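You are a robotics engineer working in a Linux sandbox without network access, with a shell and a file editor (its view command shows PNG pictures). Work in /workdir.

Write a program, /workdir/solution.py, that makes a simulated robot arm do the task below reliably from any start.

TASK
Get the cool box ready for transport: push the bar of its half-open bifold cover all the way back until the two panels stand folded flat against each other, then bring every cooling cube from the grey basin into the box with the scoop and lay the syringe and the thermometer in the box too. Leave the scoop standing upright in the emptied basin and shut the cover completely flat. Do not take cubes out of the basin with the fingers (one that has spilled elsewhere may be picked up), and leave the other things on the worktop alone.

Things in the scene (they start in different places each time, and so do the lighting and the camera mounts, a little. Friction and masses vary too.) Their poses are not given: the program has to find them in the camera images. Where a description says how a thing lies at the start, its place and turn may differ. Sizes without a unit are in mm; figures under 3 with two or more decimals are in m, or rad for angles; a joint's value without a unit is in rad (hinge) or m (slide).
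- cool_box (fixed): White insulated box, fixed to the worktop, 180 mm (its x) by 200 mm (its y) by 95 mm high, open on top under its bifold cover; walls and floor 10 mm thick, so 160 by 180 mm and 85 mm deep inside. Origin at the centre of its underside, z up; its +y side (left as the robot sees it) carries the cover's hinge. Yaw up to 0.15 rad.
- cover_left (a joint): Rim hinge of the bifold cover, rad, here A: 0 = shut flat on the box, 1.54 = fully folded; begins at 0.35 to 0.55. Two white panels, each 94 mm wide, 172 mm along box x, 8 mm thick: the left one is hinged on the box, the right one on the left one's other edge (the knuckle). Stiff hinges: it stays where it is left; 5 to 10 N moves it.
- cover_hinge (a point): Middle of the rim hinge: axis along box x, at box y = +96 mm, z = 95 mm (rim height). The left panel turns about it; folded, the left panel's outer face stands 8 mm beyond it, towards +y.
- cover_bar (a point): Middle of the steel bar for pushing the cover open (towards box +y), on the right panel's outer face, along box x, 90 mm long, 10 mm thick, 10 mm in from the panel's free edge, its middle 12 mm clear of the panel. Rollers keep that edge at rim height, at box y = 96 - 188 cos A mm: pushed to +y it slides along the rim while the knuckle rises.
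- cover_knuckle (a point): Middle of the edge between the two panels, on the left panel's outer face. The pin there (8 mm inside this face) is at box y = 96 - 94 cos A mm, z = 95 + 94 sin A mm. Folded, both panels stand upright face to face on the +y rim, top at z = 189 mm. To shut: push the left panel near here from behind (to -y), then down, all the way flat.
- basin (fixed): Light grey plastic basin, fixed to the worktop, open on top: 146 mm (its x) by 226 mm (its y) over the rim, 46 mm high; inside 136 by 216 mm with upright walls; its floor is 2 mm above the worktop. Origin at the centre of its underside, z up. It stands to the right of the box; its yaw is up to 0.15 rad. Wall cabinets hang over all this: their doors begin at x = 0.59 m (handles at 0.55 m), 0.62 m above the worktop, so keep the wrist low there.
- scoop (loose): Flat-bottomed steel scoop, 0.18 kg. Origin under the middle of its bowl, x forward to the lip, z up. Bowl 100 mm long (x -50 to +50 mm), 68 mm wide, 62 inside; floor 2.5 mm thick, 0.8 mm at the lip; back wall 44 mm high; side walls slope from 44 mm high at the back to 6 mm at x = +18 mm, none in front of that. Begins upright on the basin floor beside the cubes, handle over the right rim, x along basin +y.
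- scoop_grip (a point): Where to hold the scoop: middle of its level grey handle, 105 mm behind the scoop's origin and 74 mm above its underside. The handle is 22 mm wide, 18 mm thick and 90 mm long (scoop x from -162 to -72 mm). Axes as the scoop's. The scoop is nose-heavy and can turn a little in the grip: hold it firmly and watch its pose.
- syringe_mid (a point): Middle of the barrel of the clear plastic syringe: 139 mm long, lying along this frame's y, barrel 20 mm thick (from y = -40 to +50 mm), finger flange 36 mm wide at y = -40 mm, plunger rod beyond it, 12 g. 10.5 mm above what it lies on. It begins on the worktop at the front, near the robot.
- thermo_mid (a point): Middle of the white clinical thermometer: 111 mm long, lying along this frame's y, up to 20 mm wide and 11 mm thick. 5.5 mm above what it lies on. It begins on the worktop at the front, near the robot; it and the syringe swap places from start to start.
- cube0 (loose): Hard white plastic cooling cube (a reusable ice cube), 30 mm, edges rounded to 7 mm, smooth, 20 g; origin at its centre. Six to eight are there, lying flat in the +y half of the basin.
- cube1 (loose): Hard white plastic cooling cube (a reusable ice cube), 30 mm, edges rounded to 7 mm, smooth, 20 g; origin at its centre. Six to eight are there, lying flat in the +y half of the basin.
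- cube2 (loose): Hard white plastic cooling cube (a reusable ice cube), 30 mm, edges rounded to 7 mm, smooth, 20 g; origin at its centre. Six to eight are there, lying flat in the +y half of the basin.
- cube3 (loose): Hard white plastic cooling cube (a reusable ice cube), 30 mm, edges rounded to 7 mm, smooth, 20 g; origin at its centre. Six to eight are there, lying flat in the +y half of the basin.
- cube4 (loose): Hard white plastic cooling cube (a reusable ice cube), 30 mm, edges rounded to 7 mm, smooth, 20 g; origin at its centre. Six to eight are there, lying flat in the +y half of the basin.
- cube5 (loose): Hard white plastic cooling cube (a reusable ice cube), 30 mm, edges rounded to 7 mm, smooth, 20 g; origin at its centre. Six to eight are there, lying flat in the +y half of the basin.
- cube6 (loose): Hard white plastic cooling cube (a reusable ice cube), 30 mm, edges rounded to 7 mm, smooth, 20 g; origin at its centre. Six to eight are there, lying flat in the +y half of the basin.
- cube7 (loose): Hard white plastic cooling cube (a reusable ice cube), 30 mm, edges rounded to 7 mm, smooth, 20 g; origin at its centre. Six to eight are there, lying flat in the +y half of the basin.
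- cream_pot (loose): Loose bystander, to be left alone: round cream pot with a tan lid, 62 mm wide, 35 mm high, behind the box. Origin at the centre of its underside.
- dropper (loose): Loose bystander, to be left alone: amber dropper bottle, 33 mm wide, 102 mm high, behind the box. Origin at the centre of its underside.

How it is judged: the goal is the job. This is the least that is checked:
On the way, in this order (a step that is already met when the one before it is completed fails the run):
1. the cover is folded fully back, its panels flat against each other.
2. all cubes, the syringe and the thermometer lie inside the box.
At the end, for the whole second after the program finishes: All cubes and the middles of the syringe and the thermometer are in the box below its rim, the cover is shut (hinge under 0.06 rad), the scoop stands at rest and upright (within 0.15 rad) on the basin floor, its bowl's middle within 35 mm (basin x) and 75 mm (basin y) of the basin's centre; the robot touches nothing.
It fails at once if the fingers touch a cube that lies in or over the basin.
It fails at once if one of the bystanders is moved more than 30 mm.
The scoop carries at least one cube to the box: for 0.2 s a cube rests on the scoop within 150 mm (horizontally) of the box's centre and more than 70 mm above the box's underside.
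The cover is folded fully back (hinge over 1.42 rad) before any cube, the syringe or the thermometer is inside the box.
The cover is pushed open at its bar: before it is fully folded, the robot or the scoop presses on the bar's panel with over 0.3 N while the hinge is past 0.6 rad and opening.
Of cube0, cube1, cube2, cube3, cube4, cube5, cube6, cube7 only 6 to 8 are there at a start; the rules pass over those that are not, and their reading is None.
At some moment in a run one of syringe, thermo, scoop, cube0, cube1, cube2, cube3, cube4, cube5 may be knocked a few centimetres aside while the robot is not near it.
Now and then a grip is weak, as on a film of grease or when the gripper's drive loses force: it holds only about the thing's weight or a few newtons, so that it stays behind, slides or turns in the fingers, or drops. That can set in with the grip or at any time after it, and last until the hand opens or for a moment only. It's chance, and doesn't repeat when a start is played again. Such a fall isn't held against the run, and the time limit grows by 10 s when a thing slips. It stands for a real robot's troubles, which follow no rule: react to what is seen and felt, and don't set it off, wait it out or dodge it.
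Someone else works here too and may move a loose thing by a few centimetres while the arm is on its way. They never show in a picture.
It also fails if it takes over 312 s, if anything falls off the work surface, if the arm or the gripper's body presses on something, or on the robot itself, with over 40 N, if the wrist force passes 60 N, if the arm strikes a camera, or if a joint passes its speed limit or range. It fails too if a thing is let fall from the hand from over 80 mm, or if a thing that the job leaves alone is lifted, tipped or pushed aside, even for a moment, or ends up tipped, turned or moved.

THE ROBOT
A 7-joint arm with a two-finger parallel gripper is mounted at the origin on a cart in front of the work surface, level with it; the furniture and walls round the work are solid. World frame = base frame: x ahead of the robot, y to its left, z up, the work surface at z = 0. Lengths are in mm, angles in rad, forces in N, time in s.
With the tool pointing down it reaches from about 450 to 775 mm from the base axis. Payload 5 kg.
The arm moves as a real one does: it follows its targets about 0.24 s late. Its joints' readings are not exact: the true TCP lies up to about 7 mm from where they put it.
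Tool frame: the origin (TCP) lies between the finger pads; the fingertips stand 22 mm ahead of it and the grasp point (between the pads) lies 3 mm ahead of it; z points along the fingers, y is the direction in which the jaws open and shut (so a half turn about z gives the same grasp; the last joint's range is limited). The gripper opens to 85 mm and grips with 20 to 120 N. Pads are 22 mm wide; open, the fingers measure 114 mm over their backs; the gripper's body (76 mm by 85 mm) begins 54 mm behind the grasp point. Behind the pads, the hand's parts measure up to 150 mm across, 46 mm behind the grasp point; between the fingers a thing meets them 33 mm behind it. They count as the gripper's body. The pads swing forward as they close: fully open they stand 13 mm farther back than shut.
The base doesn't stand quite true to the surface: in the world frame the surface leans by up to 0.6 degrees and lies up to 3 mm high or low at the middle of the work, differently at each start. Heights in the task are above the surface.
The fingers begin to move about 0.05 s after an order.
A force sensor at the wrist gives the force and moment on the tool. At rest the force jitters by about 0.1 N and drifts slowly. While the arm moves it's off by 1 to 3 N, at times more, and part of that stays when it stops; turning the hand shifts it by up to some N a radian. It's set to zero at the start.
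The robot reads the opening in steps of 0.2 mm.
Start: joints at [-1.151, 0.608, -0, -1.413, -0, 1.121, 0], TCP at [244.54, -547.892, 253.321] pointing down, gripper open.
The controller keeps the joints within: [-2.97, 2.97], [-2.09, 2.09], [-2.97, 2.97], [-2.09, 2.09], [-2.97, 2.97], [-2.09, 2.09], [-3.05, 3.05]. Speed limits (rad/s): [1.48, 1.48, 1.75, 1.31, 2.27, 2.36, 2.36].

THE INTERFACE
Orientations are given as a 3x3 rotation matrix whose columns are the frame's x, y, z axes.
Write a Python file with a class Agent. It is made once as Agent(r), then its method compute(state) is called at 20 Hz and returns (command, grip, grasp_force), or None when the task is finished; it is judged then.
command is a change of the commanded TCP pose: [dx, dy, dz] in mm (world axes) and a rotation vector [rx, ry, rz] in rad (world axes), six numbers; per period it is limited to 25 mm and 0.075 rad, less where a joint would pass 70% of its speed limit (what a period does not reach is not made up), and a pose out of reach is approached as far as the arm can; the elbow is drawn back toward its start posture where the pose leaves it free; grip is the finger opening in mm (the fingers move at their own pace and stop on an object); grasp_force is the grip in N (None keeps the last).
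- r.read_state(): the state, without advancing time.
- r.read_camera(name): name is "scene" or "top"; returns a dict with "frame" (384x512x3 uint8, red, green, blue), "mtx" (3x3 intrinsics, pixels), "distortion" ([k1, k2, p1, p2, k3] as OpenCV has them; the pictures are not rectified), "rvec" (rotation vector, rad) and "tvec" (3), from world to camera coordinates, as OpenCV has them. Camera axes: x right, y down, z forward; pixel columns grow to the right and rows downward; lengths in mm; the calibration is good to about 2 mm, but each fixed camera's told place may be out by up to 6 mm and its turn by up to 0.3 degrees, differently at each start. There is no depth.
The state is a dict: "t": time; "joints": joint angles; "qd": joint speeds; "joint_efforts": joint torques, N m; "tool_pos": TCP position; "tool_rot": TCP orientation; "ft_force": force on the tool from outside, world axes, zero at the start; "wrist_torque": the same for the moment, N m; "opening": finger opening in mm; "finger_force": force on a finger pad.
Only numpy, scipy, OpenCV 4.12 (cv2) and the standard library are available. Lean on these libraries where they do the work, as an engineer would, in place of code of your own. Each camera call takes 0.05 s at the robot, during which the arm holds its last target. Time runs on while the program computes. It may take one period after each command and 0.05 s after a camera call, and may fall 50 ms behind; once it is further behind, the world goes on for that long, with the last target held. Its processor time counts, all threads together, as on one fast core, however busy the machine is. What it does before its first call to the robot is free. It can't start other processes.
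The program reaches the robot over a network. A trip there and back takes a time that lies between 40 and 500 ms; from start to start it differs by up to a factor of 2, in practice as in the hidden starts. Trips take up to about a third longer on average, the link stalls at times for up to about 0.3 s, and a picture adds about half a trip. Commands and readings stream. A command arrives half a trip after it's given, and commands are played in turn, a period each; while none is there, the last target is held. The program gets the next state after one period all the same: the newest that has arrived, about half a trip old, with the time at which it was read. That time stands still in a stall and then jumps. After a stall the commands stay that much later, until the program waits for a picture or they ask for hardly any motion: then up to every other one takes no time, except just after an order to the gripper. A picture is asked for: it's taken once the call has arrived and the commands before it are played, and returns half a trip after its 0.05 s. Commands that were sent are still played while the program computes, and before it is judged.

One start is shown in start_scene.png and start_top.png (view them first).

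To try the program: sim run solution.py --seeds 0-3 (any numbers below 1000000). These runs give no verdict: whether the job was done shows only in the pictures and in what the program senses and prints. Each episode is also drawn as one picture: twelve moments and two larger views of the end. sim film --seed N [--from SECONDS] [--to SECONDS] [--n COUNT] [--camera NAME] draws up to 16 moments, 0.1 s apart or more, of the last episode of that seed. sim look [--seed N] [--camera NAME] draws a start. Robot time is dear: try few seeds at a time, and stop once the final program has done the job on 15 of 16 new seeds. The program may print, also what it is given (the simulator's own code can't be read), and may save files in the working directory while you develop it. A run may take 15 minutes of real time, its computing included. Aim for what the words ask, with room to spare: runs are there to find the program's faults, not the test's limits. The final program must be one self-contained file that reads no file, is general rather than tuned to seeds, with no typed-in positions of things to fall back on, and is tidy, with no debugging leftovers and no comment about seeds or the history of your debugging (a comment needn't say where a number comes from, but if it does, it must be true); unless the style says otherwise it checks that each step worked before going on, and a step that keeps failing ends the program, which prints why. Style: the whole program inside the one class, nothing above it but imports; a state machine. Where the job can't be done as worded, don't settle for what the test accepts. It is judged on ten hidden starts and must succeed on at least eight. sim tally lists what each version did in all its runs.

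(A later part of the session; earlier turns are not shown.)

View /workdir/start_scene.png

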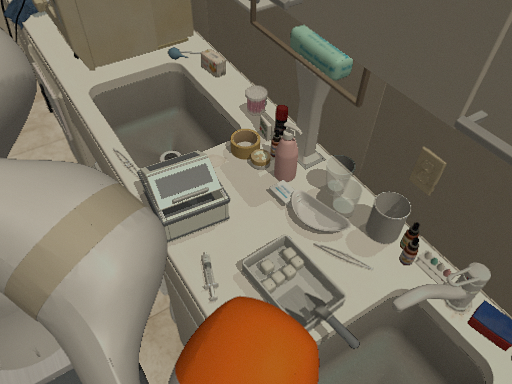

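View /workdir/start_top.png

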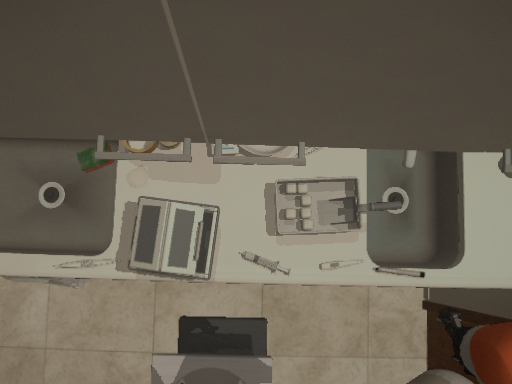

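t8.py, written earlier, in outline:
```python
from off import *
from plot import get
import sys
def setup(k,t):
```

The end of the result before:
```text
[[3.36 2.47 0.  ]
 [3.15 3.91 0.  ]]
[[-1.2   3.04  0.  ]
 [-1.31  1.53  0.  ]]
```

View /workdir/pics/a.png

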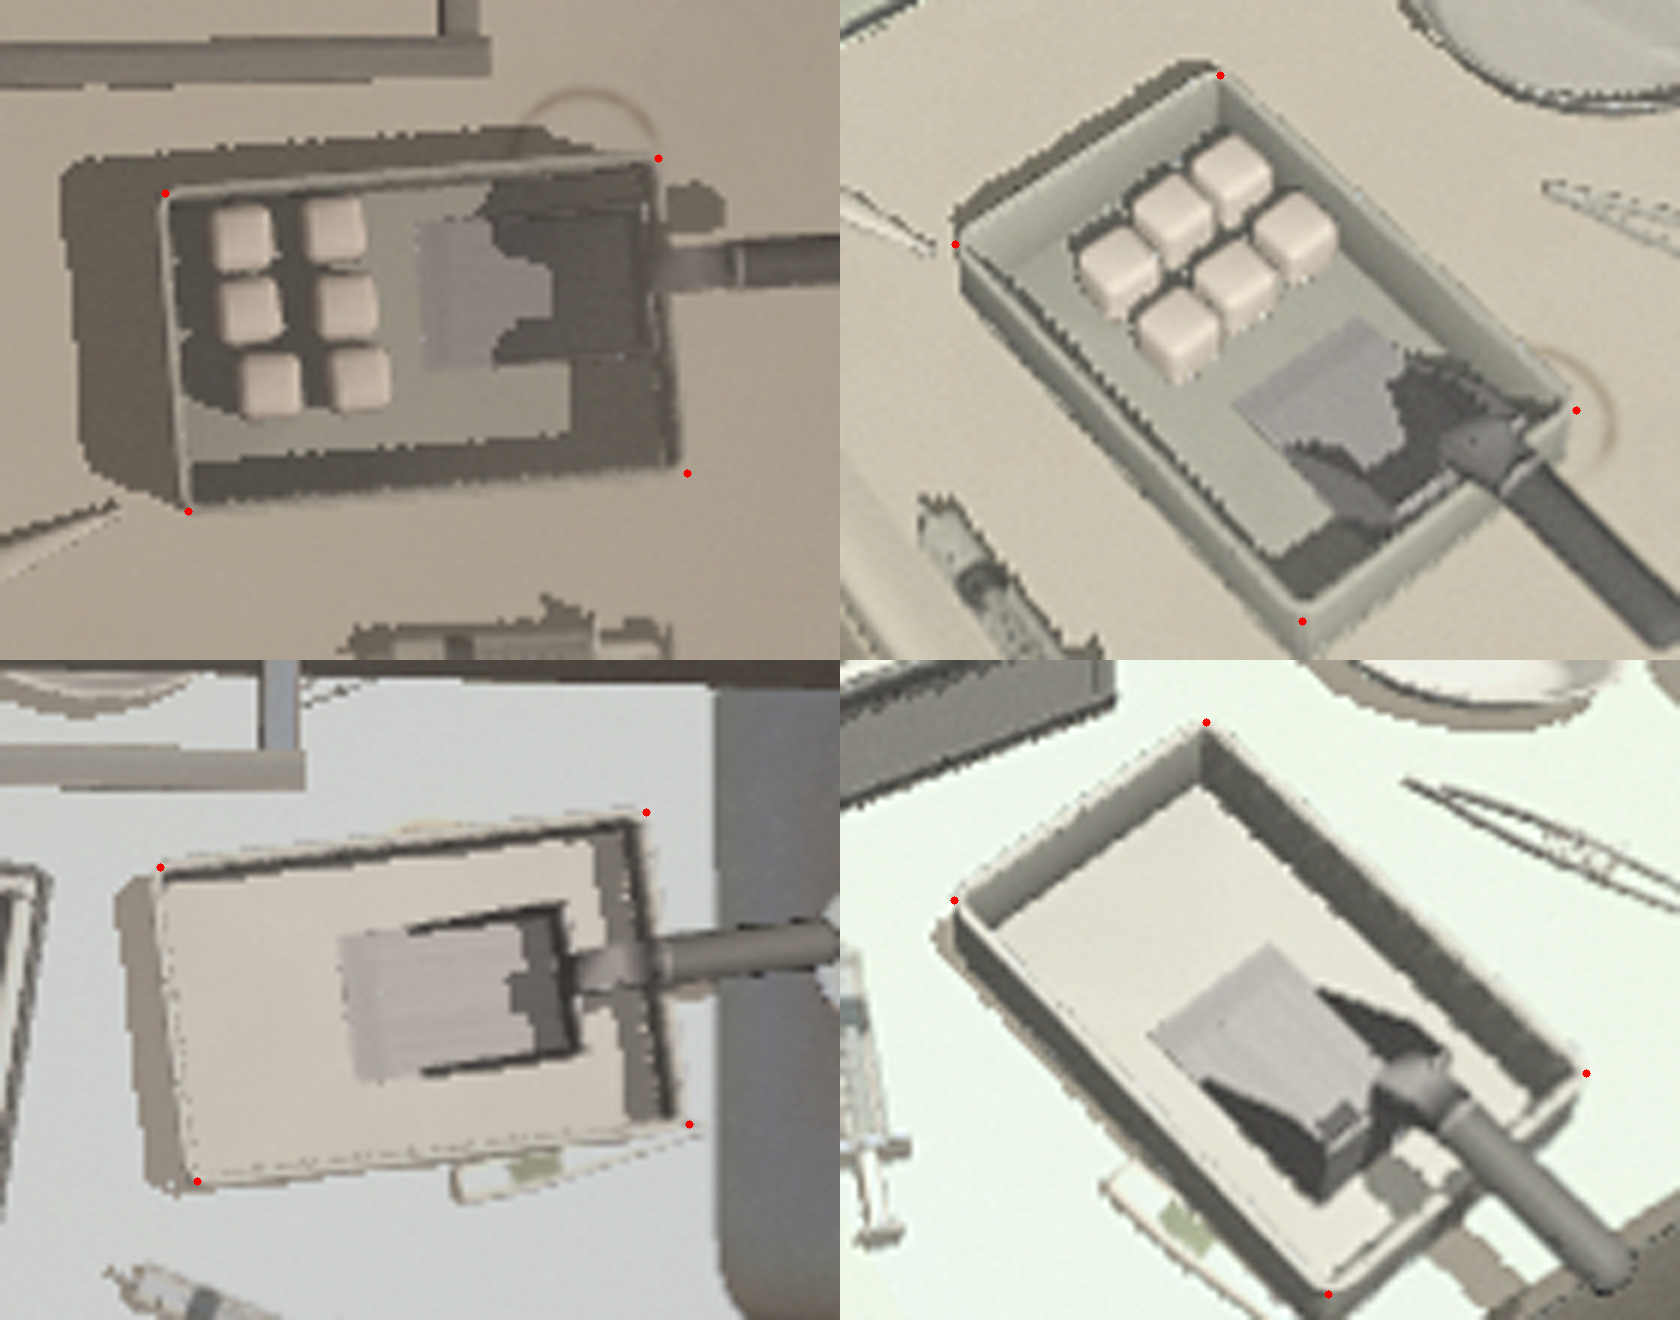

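```bash
cd /workdir && export OMP_NUM_THREADS=1; ls log | wc -l; cat plot.py | head -20; cat common.py; cat > t21.py <<'E'
from t8 import *
import glob,pickle
from plot import get
out=[]
for f in sorted(glob.glob('log/*.pkl')):
    k=f[4:-4]
    try: P=get(k)['pic']
    except Exception as e: print(k,e); continue
    if len(P)<5 or P[2]['state']!='assess' or P[4].get('basin') is None: continue
    key=tuple(np.round(P[4]['box'][:2]/5))
    print(k,P[4]['box'],len(P),[round(d['t']) for d in P if d['state']=='assess' and d['name']=='top'])
E
python3 t21.py
```

```bash
cd /workdir && export OMP_NUM_THREADS=1; python3 t8.py 2136:32 2145:27.6 2145:129.6 2141:27.9 2138:25.1 2138:124.5
```

View /workdir/pics/a.png

```text
18
import sys,pickle,glob,numpy as np,cv2
def get(k):
    f=open(sorted(glob.glob('log/*%s*.pkl'%k))[-1],'rb'); o={'log':[],'pic':[]}
    try:
        while 1: a,b=pickle.load(f); o[a].append(b)
    except Exception: return o
if __name__=='__main__':
    L=np.array(get(sys.argv[1])['log']); a,b=float(sys.argv[2]),float(sys.argv[3]); L=L[(L[:,0]>=a)&(L[:,0]<=b)]
    W,H=1700,230; out=[]
    for name,Y in (('F',L[:,4:7]),('T',L[:,7:10]),('pos-mean',L[:,1:4]-L[:,1:4].mean(0)),('target-pos',np.clip(L[:,12:15]-L[:,1:4],-10,10)),('open,ff,pitch*100',np.c_[L[:,10:12],L[:,16]*100])):
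        im=np.full((H,W,3),255,np.uint8); lo,hi=Y.min(),Y.max()+1e-6
        fx=lambda t:60+(t-a)/(b-a)*(W-70); fy=lambda y:H-15-(y-lo)/(hi-lo)*(H-30)
        for y in np.linspace(lo,hi,5): cv2.line(im,(60,int(fy(y))),(W,int(fy(y))),(220,)*3); cv2.putText(im,'%.2f'%y,(0,int(fy(y))),0,.4,(0,0,0))
        for t in np.arange(np.ceil(a),b,max(1,round((b-a)/30))): cv2.line(im,(int(fx(t)),0),(int(fx(t)),H),(220,)*3); cv2.putText(im,'%d'%t,(int(fx(t)),H-2),0,.4,(0,0,0))
        for k,c in enumerate(((0,0,255),(0,160,0),(255,0,0))): cv2.polylines(im,[np.c_[fx(L[:,0]),fy(Y[:,k])].astype(np.int32)],0,c,1,cv2.LINE_AA)
        cv2.putText(im,name,(70,12),0,.5,(0,0,0)); out.append(im)
    cv2.imwrite('pics/plot.png',np.vstack(out))
import pickle,glob,cv2,numpy as np
def load():
    fs=sorted(glob.glob('d/p*.pkl'),key=lambda f:int(f.split('_')[1][:-4]))
    return [pickle.load(open(f,'rb')) for f in fs]
def proj(d,P):
    return cv2.projectPoints(np.asarray(P,float).reshape(-1,3),d['rvec'],d['tvec'],d['mtx'],d['distortion'])[0].reshape(-1,2)
def ortho(d,z,x0,x1,y0,y1,s=1.):
    X,Y=np.meshgrid(np.arange(x1,x0,-s),np.arange(y1,y0,-s),indexing='ij')
    uv=proj(d,np.stack([X,Y,X*0+z],-1)).reshape(*X.shape,2).astype(np.float32)
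    return cv2.remap(d['frame'],uv,None,cv2.INTER_CUBIC)
def tile(ims,n):
    ims=list(ims)
    while len(ims)%n: ims.append(ims[0]*0)
    return np.vstack([np.hstack(ims[i:i+n]) for i in range(0,len(ims),n)])
221941_1538 [512.31 105.82  -0.12] 23 [33]
221941_1539 [481.47 136.39   0.13] 19 [33, 106, 134, 159, 170]
221941_1541 [514.05 124.1    0.03] 22 [37, 44, 116, 149, 177, 189]
221942_1540 [499.46 146.13  -0.13] 19 [36, 114, 151, 179, 191]
222901_1756 [481.47 136.39   0.13] 27 [30, 65, 91, 169, 197, 226, 237]
222902_1757 [499.46 146.13  -0.13] 7 [33, 71]
222902_1758 [512.31 105.78  -0.12] 28 [30, 69, 82, 95, 108, 121, 134, 146, 160]
222902_1761 [514.16 124.12   0.03] 25 [34, 70, 107, 135, 168, 196, 208]
224185_1967 [514.16 124.12   0.03] 23 [34, 101, 117, 145, 178, 206, 219]
224185_1968 [512.31 105.78  -0.12] 28 [31, 45, 81, 106, 122, 138, 154, 169, 185]
224185_1971 [499.46 146.13  -0.13] 16 [33, 71, 125, 157]
224186_1970 [481.47 136.39   0.13] 25 [30, 103, 123, 150, 169, 195, 207]
226469_2136 [528.79 153.62   0.01] 5 [34]
226469_2138 [526.92  18.86  -0.12] 19 [27, 128, 181]
226469_2141 [456.96  65.78   0.04] 19 [30, 101, 128, 153, 164]
226469_2145 [456.62 114.58  -0.12] 21 [30, 133, 163, 191, 206]
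```

```text
2136:32
'NoneType' object is not subscriptable
2145:27.6
'NoneType' object is not subscriptable
2145:129.6
scoop quality 0.5117034316062927
fallen [ 582.27 -250.39    8.63    1.64   -0.07    0.02] 0.6146153103591269 [0.53] [2.37]
level [ 583.49 -249.56    1.      1.64    0.      0.  ] 0.5420251488685608
[ 583.49 -249.56    1.      1.64    0.      0.  ] 10.4
scoop grasp [-95.  74.   0.  80.] 10.0
[1.64 0.   0.  ]
2141:27.9
'NoneType' object is not subscriptable
2138:25.1
'NoneType' object is not subscriptable
2138:124.5
scoop quality 0.7035531997680664
[ 564.08 -282.07    2.      1.72    0.      0.  ] 0.3
scoop grasp [-95.  74.   0.  80.] 11.000000000000014
[1.72 0.   0.  ]
```

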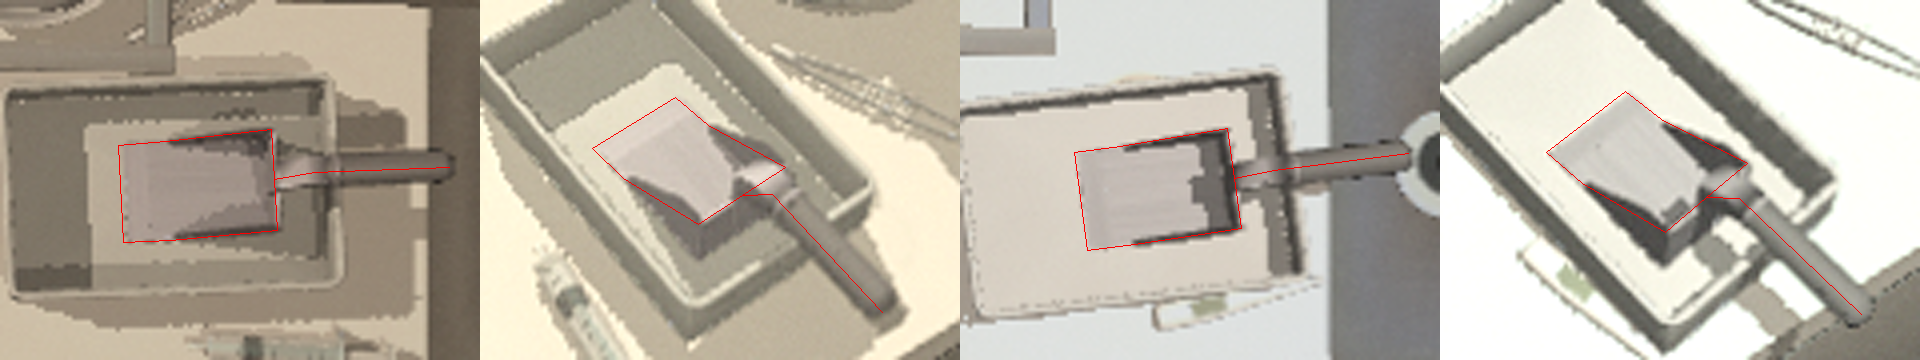

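```bash
cd /workdir && export OMP_NUM_THREADS=1; python3 - <<'E'
from common import *
D=load(); print(len(D), type(D[0]), D[0].keys() if isinstance(D[0],dict) else len(D[0]))
import glob; print(glob.glob('d/*'))
E
cat > cases.py <<'E'
from t8 import *
import pickle,os
def cases():
    if os.path.exists('cases.pk'): C=pickle.load(open('cases.pk','rb'))
    else: C=[]
    return C
def build(keys):
    C=[]
    for k in keys:
        P=get(k)['pic']; d=P[4]
        idx=[i for i,p in enumerate(P) if p['state']=='assess' and p['name']=='top']
        for i in sorted({idx[0],idx[-1]}): C.append((k+':%d'%P[i]['t'],d['box'],d['basin'],d['shift'],P[i],P[i+1]))
    return C
def mk(c):
    a=agent(); a.box,a.basin,a.scene_shift=c[1:4]; return a,[view(a,c[4],'top'),view(a,c[5],'scene')]
E
```

```text
12 <class 'dict'> dict_keys(['state', 'scene', 'top', 'top2'])
['d/p1_890.pkl', 'd/p4_980.pkl', 'd/p10_1040.pkl', 'd/p2_974.pkl', 'd/p5_977.pkl', 'd/p3_976.pkl', 'd/p0_889.pkl', 'd/p11_1043.pkl', 'd/p6_1008.pkl', 'd/p7_1011.pkl', 'd/p8_1014.pkl', 'd/p9_1017.pkl']
```

```bash
cd /workdir && export OMP_NUM_THREADS=1; cat > t22.py <<'E'
from cases import *
C=build('1539 1540 1541 2136 2138 2141 2145'.split())
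for n,d in enumerate(load()):
    if n in (1,2,3,4): continue
    a=agent(); V=[view(a,d['top'],'top'),view(a,d['scene'],'scene')]
    a.box,_,a.scene_shift[:]=a.find_box(*V)
    try: a.basin,a.scene_shift[1]=a.find_basin(*V)
    except Exception as e: print(n,e); continue
    C.append(('start%d'%n,a.box,a.basin,a.scene_shift.copy(),d['top'],d['scene']))
pickle.dump(C,open('cases.pk','wb'))
ims=[]
for c in C:
    a,V=mk(c); row=[]
    for v in V:
        xs,ys=np.arange(80,-80,-1.),np.arange(60,-160,-1.)
        g=a.plan_view(v,a.basin,xs,ys,2,'green'); g=np.clip(128+(g-np.median(g))*1200,0,255).astype(np.uint8)
        row+=[pv(a,v,a.basin,xs,ys,2),cv2.cvtColor(g,cv2.COLOR_GRAY2BGR)]
    im=np.hstack(row); cv2.putText(im,c[0],(2,12),0,.45,(0,0,255)); ims.append(im)
cv2.imwrite('pics/a.png',tile(ims,2))
E
python3 t22.py
```

View /workdir/pics/a.png

```text
basin [ 572.53 -173.7     0.01    0.48   -1.41] [0.68, 0.68, 0.68, 0.4]
basin [ 568.12 -223.11   -0.14    0.62   -1.43] [0.66, 0.66, 0.27, 0.69]
basin [ 529.28 -233.36    0.05   -1.05   -1.47] [0.75, 0.75, 0.3, 0.35]
basin [ 558.89 -272.71    0.09   -3.34   -2.18] [0.61, 0.61, 0.63, 0.24]
basin [ 534.43 -245.74   -0.12    1.22   -0.64] [0.61, 0.61, 0.64, 0.62]
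basin [ 514.34 -241.58   -0.14    0.83   -0.35] [0.65, 0.65, 0.35, 0.64]
basin [ 560.66 -272.85   -0.03   -1.12   -3.7 ] [0.52, 0.52, 0.25, 0.21]
basin [ 535.86 -230.79    0.14    1.81    1.35] [0.63, 0.25, 0.24, 0.23]
```

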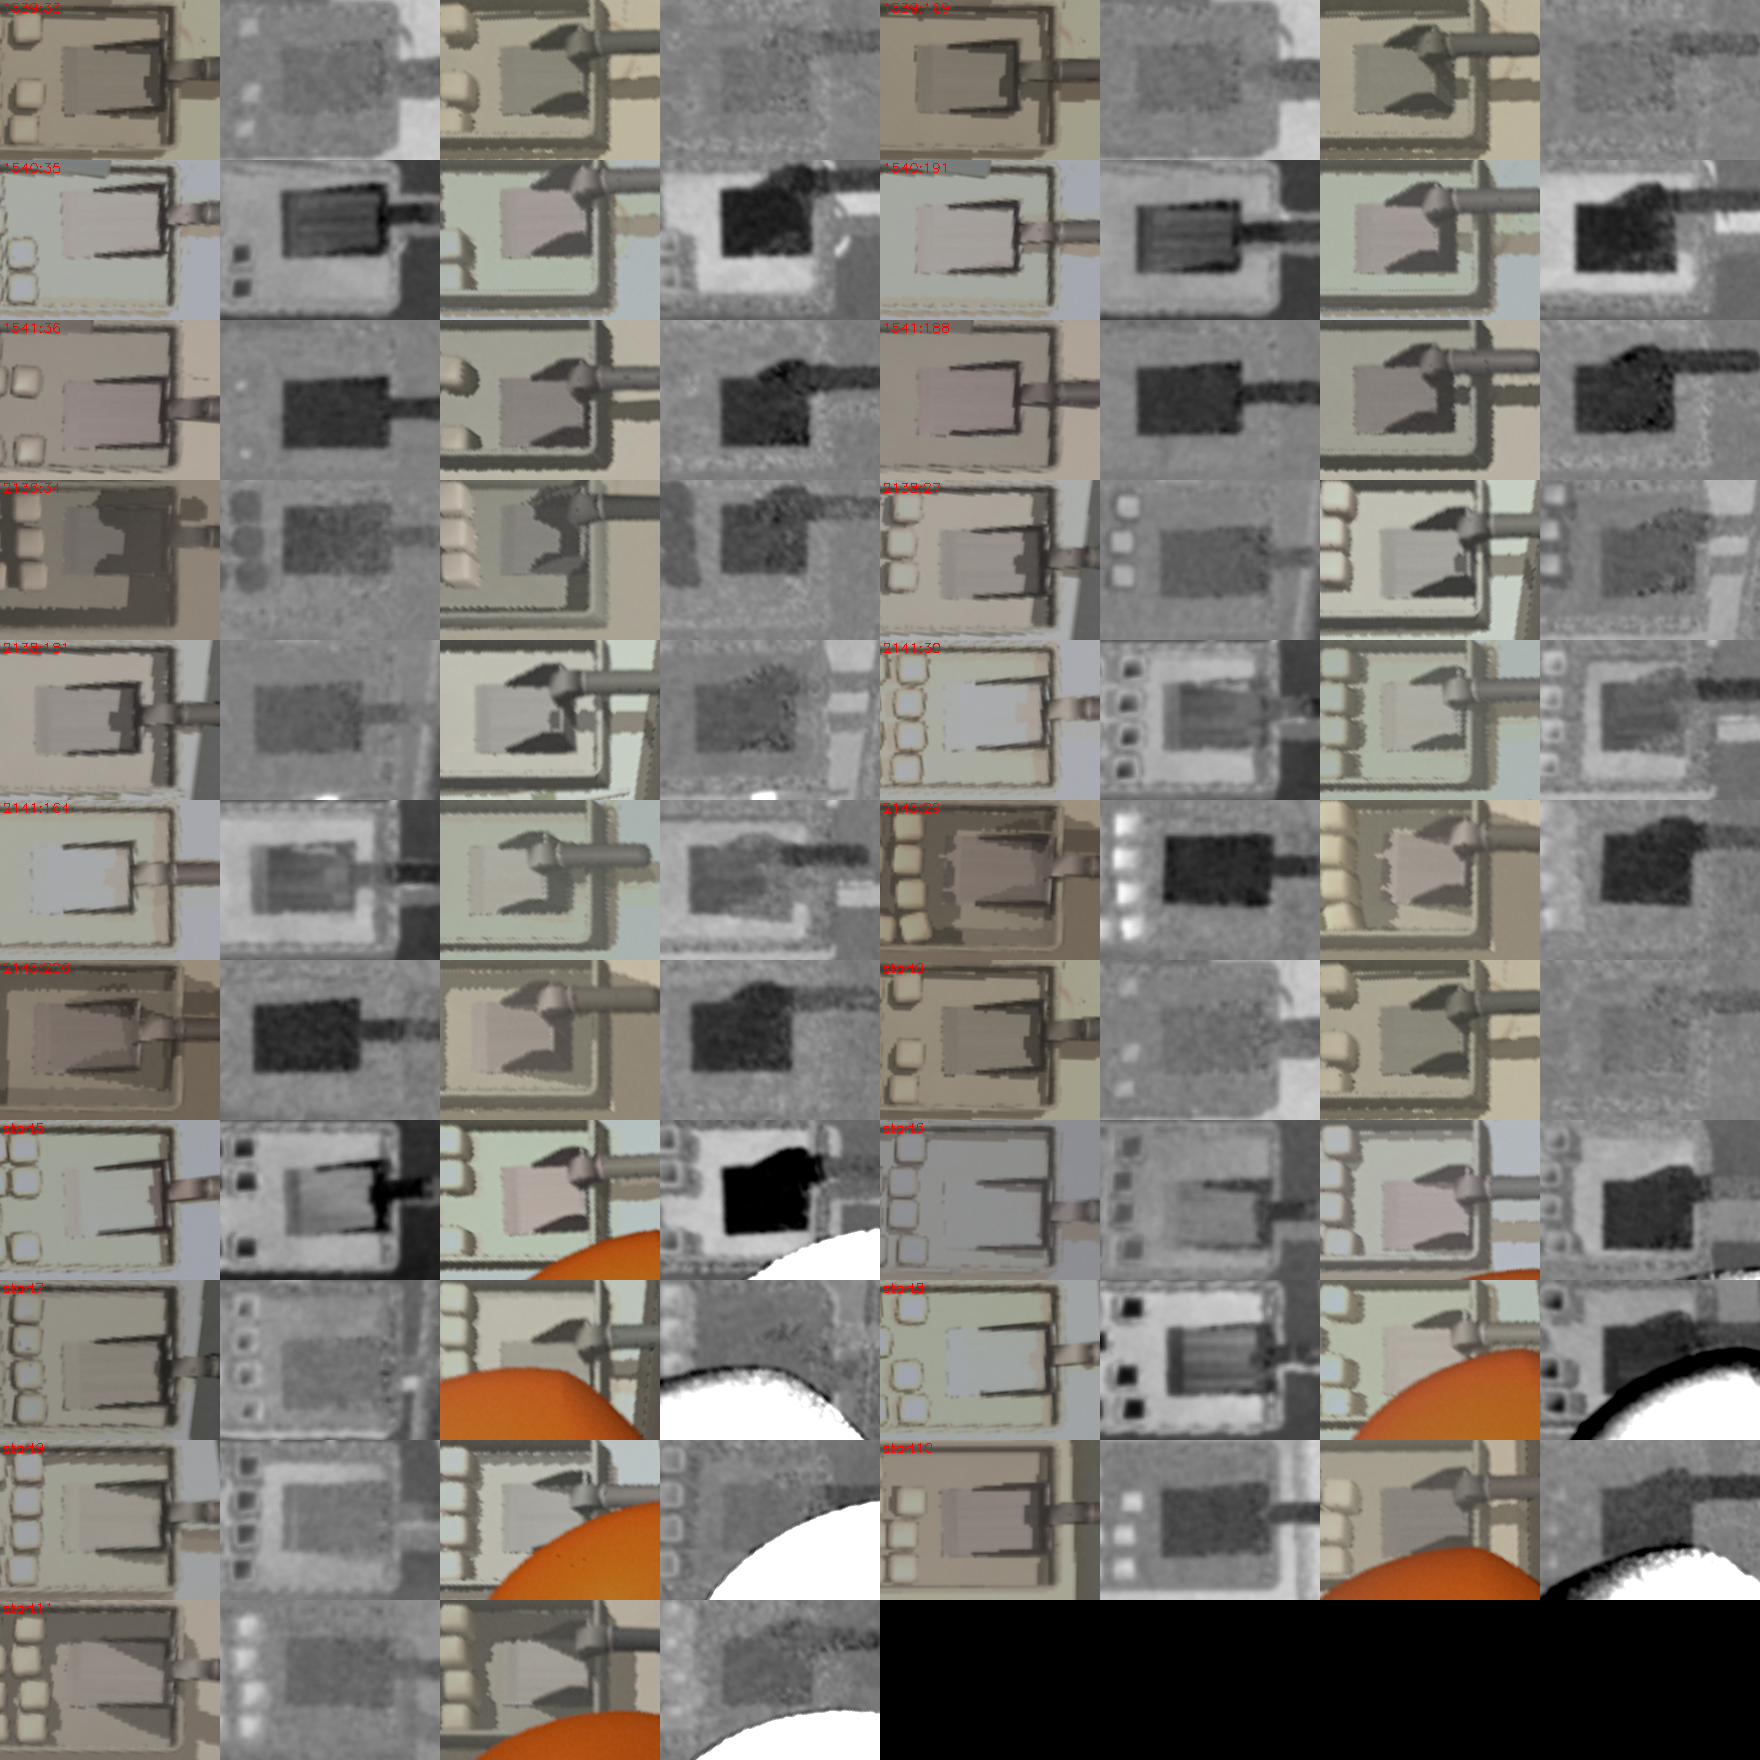

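```bash
cd /workdir && export OMP_NUM_THREADS=1; python3 plot.py 2136 44 53; cp pics/plot.png pics/p1.png; python3 - <<'E'
from plot import get
import numpy as np
np.set_printoptions(suppress=True,precision=2,linewidth=200)
L=np.array(get('2138')['log'])
lim=np.array([1.48, 1.48, 1.75, 1.31, 2.27, 2.36, 2.36])
for a,b in ((81,91),(154,168),(205,209)):
    print()
    for r in L[(L[:,0]>a)&(L[:,0]<b)][::6]: print(r[0],r[1:4],r[12:15],r[15:17],r[17:24],np.abs(r[24:31]/lim))
E
```

View /workdir/pics/p1.png

```text

81.05 [ 593.82 -332.58   98.63] [ 590.3  -345.34  113.83] [ 1.71 -0.37] [-0.67  1.15  0.13 -0.87  0.15  1.37  0.79] [0.05 0.   0.   0.13 0.01 0.1  0.02]
81.35 [ 590.79 -343.87  111.93] [ 590.3  -345.34  113.83] [ 1.71 -0.37] [-0.69  1.15  0.13 -0.83  0.15  1.42  0.78] [0.01 0.   0.   0.03 0.   0.02 0.01]
81.65 [ 590.35 -345.25  113.67] [ 590.3  -345.34  113.83] [ 1.71 -0.37] [-0.69  1.15  0.13 -0.83  0.15  1.42  0.78] [0. 0. 0. 0. 0. 0. 0.]
81.95 [ 590.3  -345.33  114.07] [ 573.29 -338.1   145.71] [ 1.67 -0.37] [-0.69  1.15  0.13 -0.83  0.15  1.42  0.78] [0.   0.01 0.   0.   0.   0.01 0.  ]
82.25 [ 581.95 -341.81  135.22] [ 514.01 -311.56  169.67] [ 1.56 -0.35] [-0.69  1.1   0.13 -0.89  0.16  1.42  0.79] [0.05 0.29 0.01 0.45 0.02 0.09 0.04]
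82.55 [ 542.85 -324.69  158.2 ] [ 458.23 -281.81  192.39] [ 1.46 -0.34] [-0.72  0.94  0.13 -1.13  0.18  1.31  0.82] [0.07 0.38 0.02 0.68 0.05 0.17 0.05]
82.85 [ 490.72 -298.55  180.15] [ 457.4  -231.    195.15] [ 1.45 -0.33] [-0.75  0.77  0.12 -1.39  0.22  1.19  0.86] [0.03 0.35 0.01 0.6  0.05 0.15 0.06]
83.15 [ 473.13 -253.88  188.53] [ 464.16 -177.41  195.15] [ 1.45 -0.33] [-0.73  0.67  0.13 -1.55  0.24  1.11  0.92] [0.12 0.14 0.04 0.27 0.02 0.09 0.09]
83.45 [ 477.8  -200.98  189.11] [ 470.92 -123.82  195.15] [ 1.45 -0.33] [-0.66  0.62  0.15 -1.64  0.25  1.05  0.99] [0.16 0.09 0.04 0.19 0.02 0.08 0.1 ]
83.75 [ 484.4  -147.45  189.11] [474.39 -96.39 194.74] [ 1.45 -0.33] [-0.59  0.58  0.17 -1.7   0.27  1.    1.06] [0.17 0.07 0.04 0.15 0.02 0.07 0.11]
84.05 [ 488.83 -109.25  188.86] [475.01 -91.47 185.8 ] [ 1.45 -0.22] [-0.53  0.56  0.18 -1.74  0.28  0.96  1.12] [0.1  0.03 0.01 0.05 0.02 0.04 0.06]
84.35 [ 489.58 -100.35  182.31] [475.62 -86.59 178.74] [ 1.45 -0.13] [-0.45  0.55  0.15 -1.77  0.22  0.91  1.21] [0.24 0.03 0.09 0.06 0.14 0.09 0.17]
84.65 [490.34 -94.42 174.01] [476.09 -82.92 168.5 ] [ 1.45 -0.08] [-0.36  0.54  0.1  -1.79  0.13  0.86  1.31] [0.14 0.   0.06 0.03 0.08 0.05 0.1 ]
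84.95 [490.88 -90.88 165.45] [476.6  -78.85 158.06] [ 1.45 -0.03] [-0.3   0.54  0.07 -1.8   0.08  0.82  1.38] [0.13 0.02 0.06 0.03 0.07 0.05 0.09]
85.25 [491.38 -86.93 155.21] [477.16 -74.38 147.38] [1.45 0.03] [-0.23  0.56  0.04 -1.81  0.04  0.79  1.45] [0.14 0.03 0.06 0.02 0.07 0.04 0.1 ]
85.55 [491.91 -82.64 144.86] [477.93 -68.3  156.29] [1.45 0.1 ] [-0.17  0.57  0.01 -1.81 -0.01  0.77  1.52] [0.12 0.03 0.05 0.01 0.06 0.03 0.08]
85.85 [492.41 -77.65 146.84] [479.43 -56.39 170.39] [1.45 0.22] [-0.1   0.57 -0.03 -1.81 -0.07  0.77  1.6 ] [0.27 0.03 0.12 0.01 0.13 0.04 0.18]
86.15 [493.68 -66.83 159.63] [481.09 -43.2  182.92] [1.45 0.34] [ 0.04  0.56 -0.1  -1.8  -0.17  0.81  1.74] [0.31 0.01 0.12 0.04 0.16 0.08 0.21]
86.45 [495.3  -54.02 172.52] [482.21 -34.36 194.97] [1.45 0.46] [ 0.17  0.56 -0.15 -1.78 -0.27  0.88  1.89] [0.28 0.03 0.1  0.06 0.14 0.1  0.19]
86.75 [496.62 -43.93 184.75] [483.39 -25.03 205.17] [1.45 0.58] [ 0.28  0.58 -0.2  -1.76 -0.36  0.96  2.01] [0.23 0.05 0.08 0.08 0.12 0.12 0.15]
87.05 [497.83 -34.85 195.55] [483.84 -21.47 208.28] [1.45 0.63] [ 0.38  0.61 -0.24 -1.72 -0.44  1.04  2.11] [0.2  0.08 0.06 0.09 0.1  0.12 0.12]
87.35 [498.75 -28.9  201.39] [483.84 -21.47 208.28] [1.45 0.63] [ 0.43  0.64 -0.26 -1.7  -0.47  1.1   2.16] [0.04 0.02 0.01 0.02 0.02 0.02 0.02]
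87.65 [498.84 -28.35 202.39] [482.31 -33.56 238.71] [1.45 0.58] [ 0.44  0.64 -0.26 -1.7  -0.48  1.1   2.16] [0.   0.01 0.   0.   0.   0.   0.01]
87.95 [498.   -36.06 222.  ] [479.86 -52.96 255.76] [1.45 0.46] [ 0.41  0.59 -0.26 -1.7  -0.46  1.12  2.11] [0.11 0.19 0.01 0.01 0.04 0.03 0.12]
88.25 [495.65 -53.52 245.16] [477.53 -71.45 260.72] [1.45 0.32] [ 0.33  0.51 -0.25 -1.71 -0.41  1.1   2.  ] [0.25 0.16 0.05 0.05 0.13 0.07 0.2 ]
88.975 [492.24 -80.57 255.13] [477.21 -74.   261.23] [1.45 0.3 ] [ 0.15  0.43 -0.2  -1.74 -0.24  1.03  1.77] [0.01 0.   0.   0.   0.01 0.   0.01]
89.275 [492.22 -80.74 255.19] [477.21 -74.   261.23] [1.45 0.3 ] [ 0.15  0.43 -0.19 -1.74 -0.24  1.03  1.77] [0.01 0.   0.01 0.   0.   0.   0.  ]
89.575 [492.22 -80.74 255.19] [477.21 -74.   261.23] [1.45 0.3 ] [ 0.14  0.43 -0.19 -1.74 -0.25  1.03  1.77] [0.01 0.   0.01 0.   0.   0.   0.  ]
89.875 [492.23 -80.74 255.2 ] [483.66 -76.9  258.63] [1.46 0.29] [ 0.14  0.43 -0.18 -1.74 -0.25  1.04  1.78] [0.01 0.   0.01 0.   0.   0.   0.  ]
90.175 [487.44 -78.63 257.1 ] [477.22 -74.   261.23] [1.45 0.3 ] [ 0.14  0.41 -0.18 -1.75 -0.26  1.03  1.79] [0.04 0.08 0.   0.1  0.02 0.01 0.06]
90.475 [478.46 -74.51 260.79] [477.22 -74.   261.23] [1.45 0.3 ] [ 0.15  0.39 -0.18 -1.78 -0.27  1.03  1.82] [0.   0.02 0.01 0.03 0.01 0.   0.02]
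90.775 [477.31 -74.04 261.21] [477.22 -74.   261.23] [1.45 0.3 ] [ 0.15  0.38 -0.17 -1.78 -0.27  1.03  1.83] [0.01 0.   0.01 0.   0.   0.   0.  ]

154.0167 [ 552.57 -205.39   96.63] [ 550.15 -193.38  111.86] [ 4.85 -0.33] [-0.04  0.78 -0.25 -1.66 -0.21  0.62 -1.76] [0.11 0.1  0.04 0.07 0.03 0.03 0.06]
154.3167 [ 550.54 -194.79  110.02] [ 550.15 -193.38  111.86] [ 4.85 -0.33] [-0.01  0.75 -0.26 -1.67 -0.22  0.64 -1.73] [0.02 0.02 0.   0.01 0.01 0.01 0.02]
154.6167 [ 550.15 -193.47  111.72] [ 550.15 -193.38  111.86] [ 4.85 -0.33] [-0.01  0.75 -0.26 -1.68 -0.22  0.64 -1.72] [0.   0.   0.01 0.   0.01 0.   0.01]
154.9167 [ 550.08 -193.37  112.04] [ 550.16 -193.38  152.36] [ 4.85 -0.33] [-0.01  0.75 -0.25 -1.68 -0.23  0.64 -1.72] [0.01 0.01 0.01 0.   0.01 0.01 0.  ]
155.2167 [ 550.26 -193.31  137.  ] [ 573.53 -184.22  182.17] [ 4.7  -0.32] [-0.01  0.7  -0.25 -1.67 -0.23  0.69 -1.73] [0.01 0.18 0.01 0.03 0.   0.12 0.03]
155.5167 [ 562.96 -189.08  175.02] [ 624.02 -176.95  182.86] [ 4.37 -0.32] [ 0.    0.68 -0.26 -1.6  -0.21  0.82 -1.68] [0.09 0.15 0.05 0.46 0.09 0.27 0.25]
155.8167 [ 606.27 -180.23  182.29] [ 668.44 -186.39  183.55] [ 4.04 -0.31] [ 0.03  0.8  -0.29 -1.36 -0.13  1.03 -1.46] [0.01 0.32 0.07 0.68 0.13 0.31 0.31]
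156.1167 [ 646.86 -183.23  183.49] [ 701.72 -209.64  184.24] [ 3.71 -0.31] [ 0.01  0.94 -0.33 -1.08 -0.04  1.24 -1.25] [0.09 0.32 0.05 0.7  0.12 0.29 0.28]
156.4167 [ 677.03 -197.62  184.13] [ 719.99 -242.34  184.93] [ 3.38 -0.31] [-0.05  1.08 -0.35 -0.81  0.04  1.44 -1.05] [0.16 0.31 0.03 0.7  0.11 0.27 0.27]
156.7167 [ 695.13 -219.14  184.63] [ 721.03 -279.13  185.62] [ 3.05 -0.3 ] [-0.13  1.21 -0.36 -0.53  0.1   1.62 -0.86] [0.2  0.29 0.01 0.7  0.09 0.25 0.27]
157.0167 [ 700.99 -242.22  185.01] [ 704.47 -314.2   186.31] [ 2.72 -0.3 ] [-0.22  1.34 -0.35 -0.26  0.15  1.8  -0.67] [0.2  0.29 0.02 0.7  0.06 0.23 0.24]
157.3167 [ 692.37 -265.16  184.9 ] [ 671.81 -341.92  187.  ] [ 2.39 -0.29] [-0.31  1.43 -0.33 -0.06  0.19  1.92 -0.48] [0.14 0.02 0.05 0.05 0.05 0.02 0.3 ]
157.6167 [ 670.17 -290.44  185.85] [ 626.32 -357.49  187.69] [ 2.06 -0.29] [-0.34  1.35 -0.32 -0.24  0.22  1.85 -0.29] [0.05 0.27 0.01 0.65 0.05 0.16 0.25]
157.9167 [ 638.03 -306.45  186.51] [ 572.53 -355.79  188.52] [ 1.74 -0.29] [-0.36  1.22 -0.32 -0.51  0.26  1.73 -0.12] [0.03 0.3  0.03 0.7  0.07 0.18 0.23]
158.2167 [ 597.56 -310.19  187.16] [ 514.67 -315.4   191.69] [ 1.54 -0.29] [-0.37  1.09 -0.35 -0.78  0.32  1.6   0.05] [0.02 0.3  0.05 0.7  0.08 0.18 0.2 ]
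158.5167 [ 555.06 -289.58  189.16] [ 489.46 -264.45  193.42] [ 1.45 -0.29] [-0.34  0.95 -0.37 -1.06  0.36  1.48  0.15] [0.11 0.32 0.05 0.7  0.05 0.18 0.13]
158.8167 [ 521.88 -247.29  191.26] [ 496.22 -210.86  193.42] [ 1.45 -0.29] [-0.29  0.83 -0.37 -1.29  0.37  1.37  0.25] [0.12 0.19 0.08 0.36 0.02 0.11 0.14]
159.1167 [ 522.06 -194.59  191.32] [ 502.98 -157.28  193.42] [ 1.45 -0.29] [-0.23  0.77 -0.31 -1.38  0.36  1.31  0.35] [0.12 0.1  0.11 0.17 0.03 0.07 0.13]
159.4167 [ 528.33 -141.06  191.3 ] [ 506.85 -126.71  193.04] [ 1.45 -0.28] [-0.18  0.73 -0.26 -1.43  0.34  1.27  0.44] [0.12 0.07 0.11 0.11 0.02 0.05 0.14]
159.7167 [533.32 -99.52 191.15] [ 507.45 -121.94  184.78] [ 1.45 -0.17] [-0.14  0.71 -0.21 -1.46  0.32  1.24  0.52] [0.04 0.02 0.06 0.04 0.04 0.03 0.08]
160.0167 [534.16 -89.63 185.43] [ 508.05 -117.13  178.24] [ 1.45 -0.09] [-0.09  0.71 -0.2  -1.48  0.26  1.2   0.61] [0.16 0.   0.02 0.04 0.14 0.07 0.16]
160.3167 [534.92 -83.58 177.6 ] [ 508.52 -113.47  168.34] [ 1.45 -0.03] [-0.03  0.71 -0.21 -1.49  0.17  1.16  0.71] [0.08 0.01 0.   0.02 0.09 0.03 0.1 ]
160.6167 [535.45 -80.11 169.48] [ 509.03 -109.4   158.23] [1.45 0.02] [-0.    0.72 -0.21 -1.5   0.12  1.14  0.77] [0.07 0.03 0.01 0.01 0.07 0.03 0.09]
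160.9167 [536.08 -76.21 159.78] [ 509.4  -106.45  160.36] [1.45 0.06] [ 0.03  0.73 -0.2  -1.5   0.07  1.12  0.84] [0.07 0.04 0.   0.   0.07 0.03 0.09]
161.2167 [536.51 -72.34 155.37] [ 509.46 -106.05  195.41] [1.45 0.06] [ 0.06  0.74 -0.2  -1.5   0.03  1.11  0.89] [0.02 0.05 0.01 0.02 0.04 0.05 0.04]
161.5167 [536.81 -71.61 186.  ] [510.63 -96.74 209.41] [1.45 0.17] [ 0.06  0.7  -0.2  -1.48  0.    1.17  0.91] [0.02 0.06 0.01 0.03 0.04 0.06 0.04]
161.8167 [537.3  -65.44 201.9 ] [512.2  -84.29 223.99] [1.45 0.29] [ 0.11  0.69 -0.21 -1.47 -0.06  1.21  0.98] [0.18 0.01 0.04 0.05 0.12 0.07 0.15]
162.1167 [538.69 -53.93 216.73] [513.84 -71.25 237.12] [1.45 0.41] [ 0.19  0.69 -0.23 -1.45 -0.14  1.26  1.09] [0.19 0.03 0.05 0.07 0.12 0.09 0.15]
162.4167 [540.34 -40.96 230.27] [514.96 -62.37 249.61] [1.45 0.53] [ 0.27  0.71 -0.26 -1.41 -0.22  1.33  1.19] [0.18 0.05 0.05 0.09 0.11 0.1  0.13]
162.7167 [541.63 -30.99 243.08] [516.19 -52.62 259.85] [1.45 0.65] [ 0.35  0.74 -0.28 -1.38 -0.3   1.4   1.27] [0.15 0.07 0.05 0.09 0.1  0.1  0.1 ]
163.0167 [542.88 -21.46 254.09] [516.44 -50.63 261.58] [1.45 0.67] [ 0.41  0.78 -0.31 -1.34 -0.36  1.47  1.33] [0.13 0.08 0.04 0.09 0.08 0.1  0.08]
163.3167 [543.54 -16.42 258.92] [516.22 -52.38 260.82] [1.45 0.67] [ 0.44  0.8  -0.32 -1.32 -0.39  1.51  1.36] [0.01 0.01 0.   0.01 0.01 0.01 0.01]
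163.6167 [543.53 -16.73 259.02] [512.92 -78.55 257.64] [1.45 0.54] [ 0.44  0.8  -0.31 -1.32 -0.4   1.51  1.36] [0.04 0.02 0.01 0.04 0.01 0.03 0.02]
163.9167 [541.1  -35.93 255.15] [510.4  -98.52 262.48] [1.45 0.39] [ 0.38  0.75 -0.29 -1.36 -0.36  1.45  1.31] [0.2  0.15 0.05 0.12 0.08 0.1  0.13]
164.65 [536.89 -69.17 261.25] [ 509.68 -104.17  263.38] [1.45 0.34] [ 0.21  0.65 -0.23 -1.41 -0.24  1.36  1.13] [0.02 0.01 0.01 0.   0.01 0.   0.01]
164.95 [536.85 -69.47 261.31] [ 509.68 -104.17  263.38] [1.45 0.34] [ 0.2   0.65 -0.23 -1.41 -0.24  1.36  1.13] [0.01 0.   0.01 0.   0.   0.   0.  ]
165.25 [536.85 -69.47 261.31] [ 509.68 -104.17  263.38] [1.45 0.34] [ 0.2   0.65 -0.23 -1.41 -0.24  1.36  1.13] [0.01 0.   0.01 0.   0.01 0.   0.  ]
165.55 [536.85 -69.48 261.31] [535.83 -70.85 261.42] [2.11 0.2 ] [ 0.2   0.65 -0.22 -1.41 -0.25  1.36  1.13] [0.01 0.   0.01 0.   0.   0.   0.  ]
165.85 [536.3  -70.2  261.31] [531.67 -76.24 261.77] [2.01 0.22] [ 0.19  0.65 -0.22 -1.42 -0.24  1.35  1.14] [0.02 0.04 0.01 0.05 0.02 0.03 0.06]
166.15 [532.92 -74.6  261.62] [527.5  -81.59 262.1 ] [1.9  0.25] [ 0.18  0.62 -0.23 -1.45 -0.22  1.31  1.21] [0.02 0.07 0.02 0.1  0.03 0.06 0.11]
166.45 [528.84 -79.91 261.98] [523.33 -86.92 262.42] [1.79 0.27] [ 0.18  0.59 -0.24 -1.49 -0.21  1.27  1.29] [0.01 0.07 0.02 0.11 0.02 0.07 0.12]
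166.75 [524.67 -85.26 262.32] [519.16 -92.21 262.73] [1.69 0.29] [ 0.17  0.56 -0.25 -1.53 -0.2   1.21  1.38] [0.   0.07 0.02 0.11 0.01 0.07 0.13]
167.05 [520.47 -90.57 262.62] [514.99 -97.48 263.02] [1.58 0.32] [ 0.18  0.53 -0.26 -1.58 -0.2   1.16  1.47] [0.01 0.06 0.03 0.11 0.01 0.07 0.14]
167.35 [516.3  -95.83 262.91] [ 510.84 -102.72  263.31] [1.48 0.34] [ 0.18  0.5  -0.28 -1.62 -0.21  1.11  1.58] [0.03 0.06 0.03 0.11 0.02 0.07 0.15]
167.65 [ 512.13 -101.08  263.21] [ 509.69 -104.17  263.38] [1.45 0.34] [ 0.2   0.48 -0.29 -1.66 -0.23  1.07  1.69] [0.04 0.05 0.03 0.09 0.03 0.06 0.15]
167.95 [ 509.91 -103.83  263.36] [ 509.69 -104.17  263.38] [1.45 0.34] [ 0.2   0.47 -0.3  -1.68 -0.24  1.05  1.75] [0.01 0.01 0.02 0.02 0.02 0.01 0.03]

205.05 [ 555.9  -226.47   91.62] [ 554.91 -217.29   85.05] [ 4.85 -0.34] [-0.25  0.8  -0.1  -1.57 -0.1   0.71 -1.95] [0.26 0.02 0.16 0.14 0.1  0.11 0.16]
205.35 [ 555.01 -220.43   87.4 ] [ 553.84 -211.48   88.57] [ 4.85 -0.38] [-0.13  0.8  -0.2  -1.62 -0.18  0.63 -1.82] [0.29 0.03 0.19 0.11 0.11 0.09 0.18]
205.65 [ 554.42 -215.93   84.01] [ 550.51 -195.09  109.34] [ 4.85 -0.4 ] [-0.01  0.82 -0.29 -1.66 -0.24  0.58 -1.71] [0.16 0.01 0.1  0.06 0.05 0.03 0.1 ]
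205.95 [ 552.42 -204.76   97.09] [ 550.12 -193.17  111.78] [ 4.85 -0.4 ] [ 0.04  0.8  -0.32 -1.68 -0.26  0.59 -1.66] [0.11 0.09 0.04 0.06 0.03 0.04 0.05]
206.25 [ 550.46 -194.45  110.06] [ 550.12 -193.17  111.78] [ 4.85 -0.4 ] [ 0.07  0.77 -0.33 -1.69 -0.28  0.61 -1.64] [0.02 0.02 0.   0.01 0.01 0.01 0.02]
206.55 [ 550.1  -193.23  111.65] [ 550.12 -193.17  111.78] [ 4.85 -0.4 ] [ 0.08  0.76 -0.32 -1.7  -0.28  0.61 -1.63] [0.   0.   0.01 0.   0.01 0.   0.01]
206.85 [ 550.05 -193.13  111.73] [ 550.13 -193.17  152.28] [ 4.85 -0.4 ] [ 0.07  0.76 -0.32 -1.7  -0.29  0.61 -1.63] [0.   0.   0.01 0.   0.01 0.   0.  ]
207.15 [ 550.03 -193.1   124.36] [ 573.53 -184.01  182.09] [ 4.7 -0.4] [ 0.07  0.74 -0.32 -1.7  -0.29  0.64 -1.63] [0.01 0.15 0.01 0.01 0.01 0.09 0.03]
207.45 [ 554.62 -191.63  167.32] [ 624.09 -176.76  182.78] [ 4.37 -0.39] [ 0.07  0.67 -0.31 -1.66 -0.29  0.74 -1.64] [0.04 0.   0.01 0.29 0.06 0.23 0.11]
207.75 [ 590.61 -182.36  181.38] [ 668.57 -186.22  183.48] [ 4.04 -0.39] [ 0.09  0.76 -0.33 -1.45 -0.21  0.95 -1.48] [0.01 0.31 0.05 0.66 0.14 0.33 0.27]
208.05 [ 630.73 -181.4   183.18] [ 701.9  -209.52  184.17] [ 3.71 -0.39] [ 0.07  0.91 -0.36 -1.18 -0.11  1.18 -1.3 ] [0.09 0.32 0.04 0.7  0.13 0.31 0.24]
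208.35 [ 662.03 -191.95  183.85] [ 720.2  -242.29  184.86] [ 3.38 -0.38] [ 0.01  1.05 -0.38 -0.91 -0.03  1.39 -1.13] [0.16 0.31 0.03 0.7  0.11 0.29 0.23]
```

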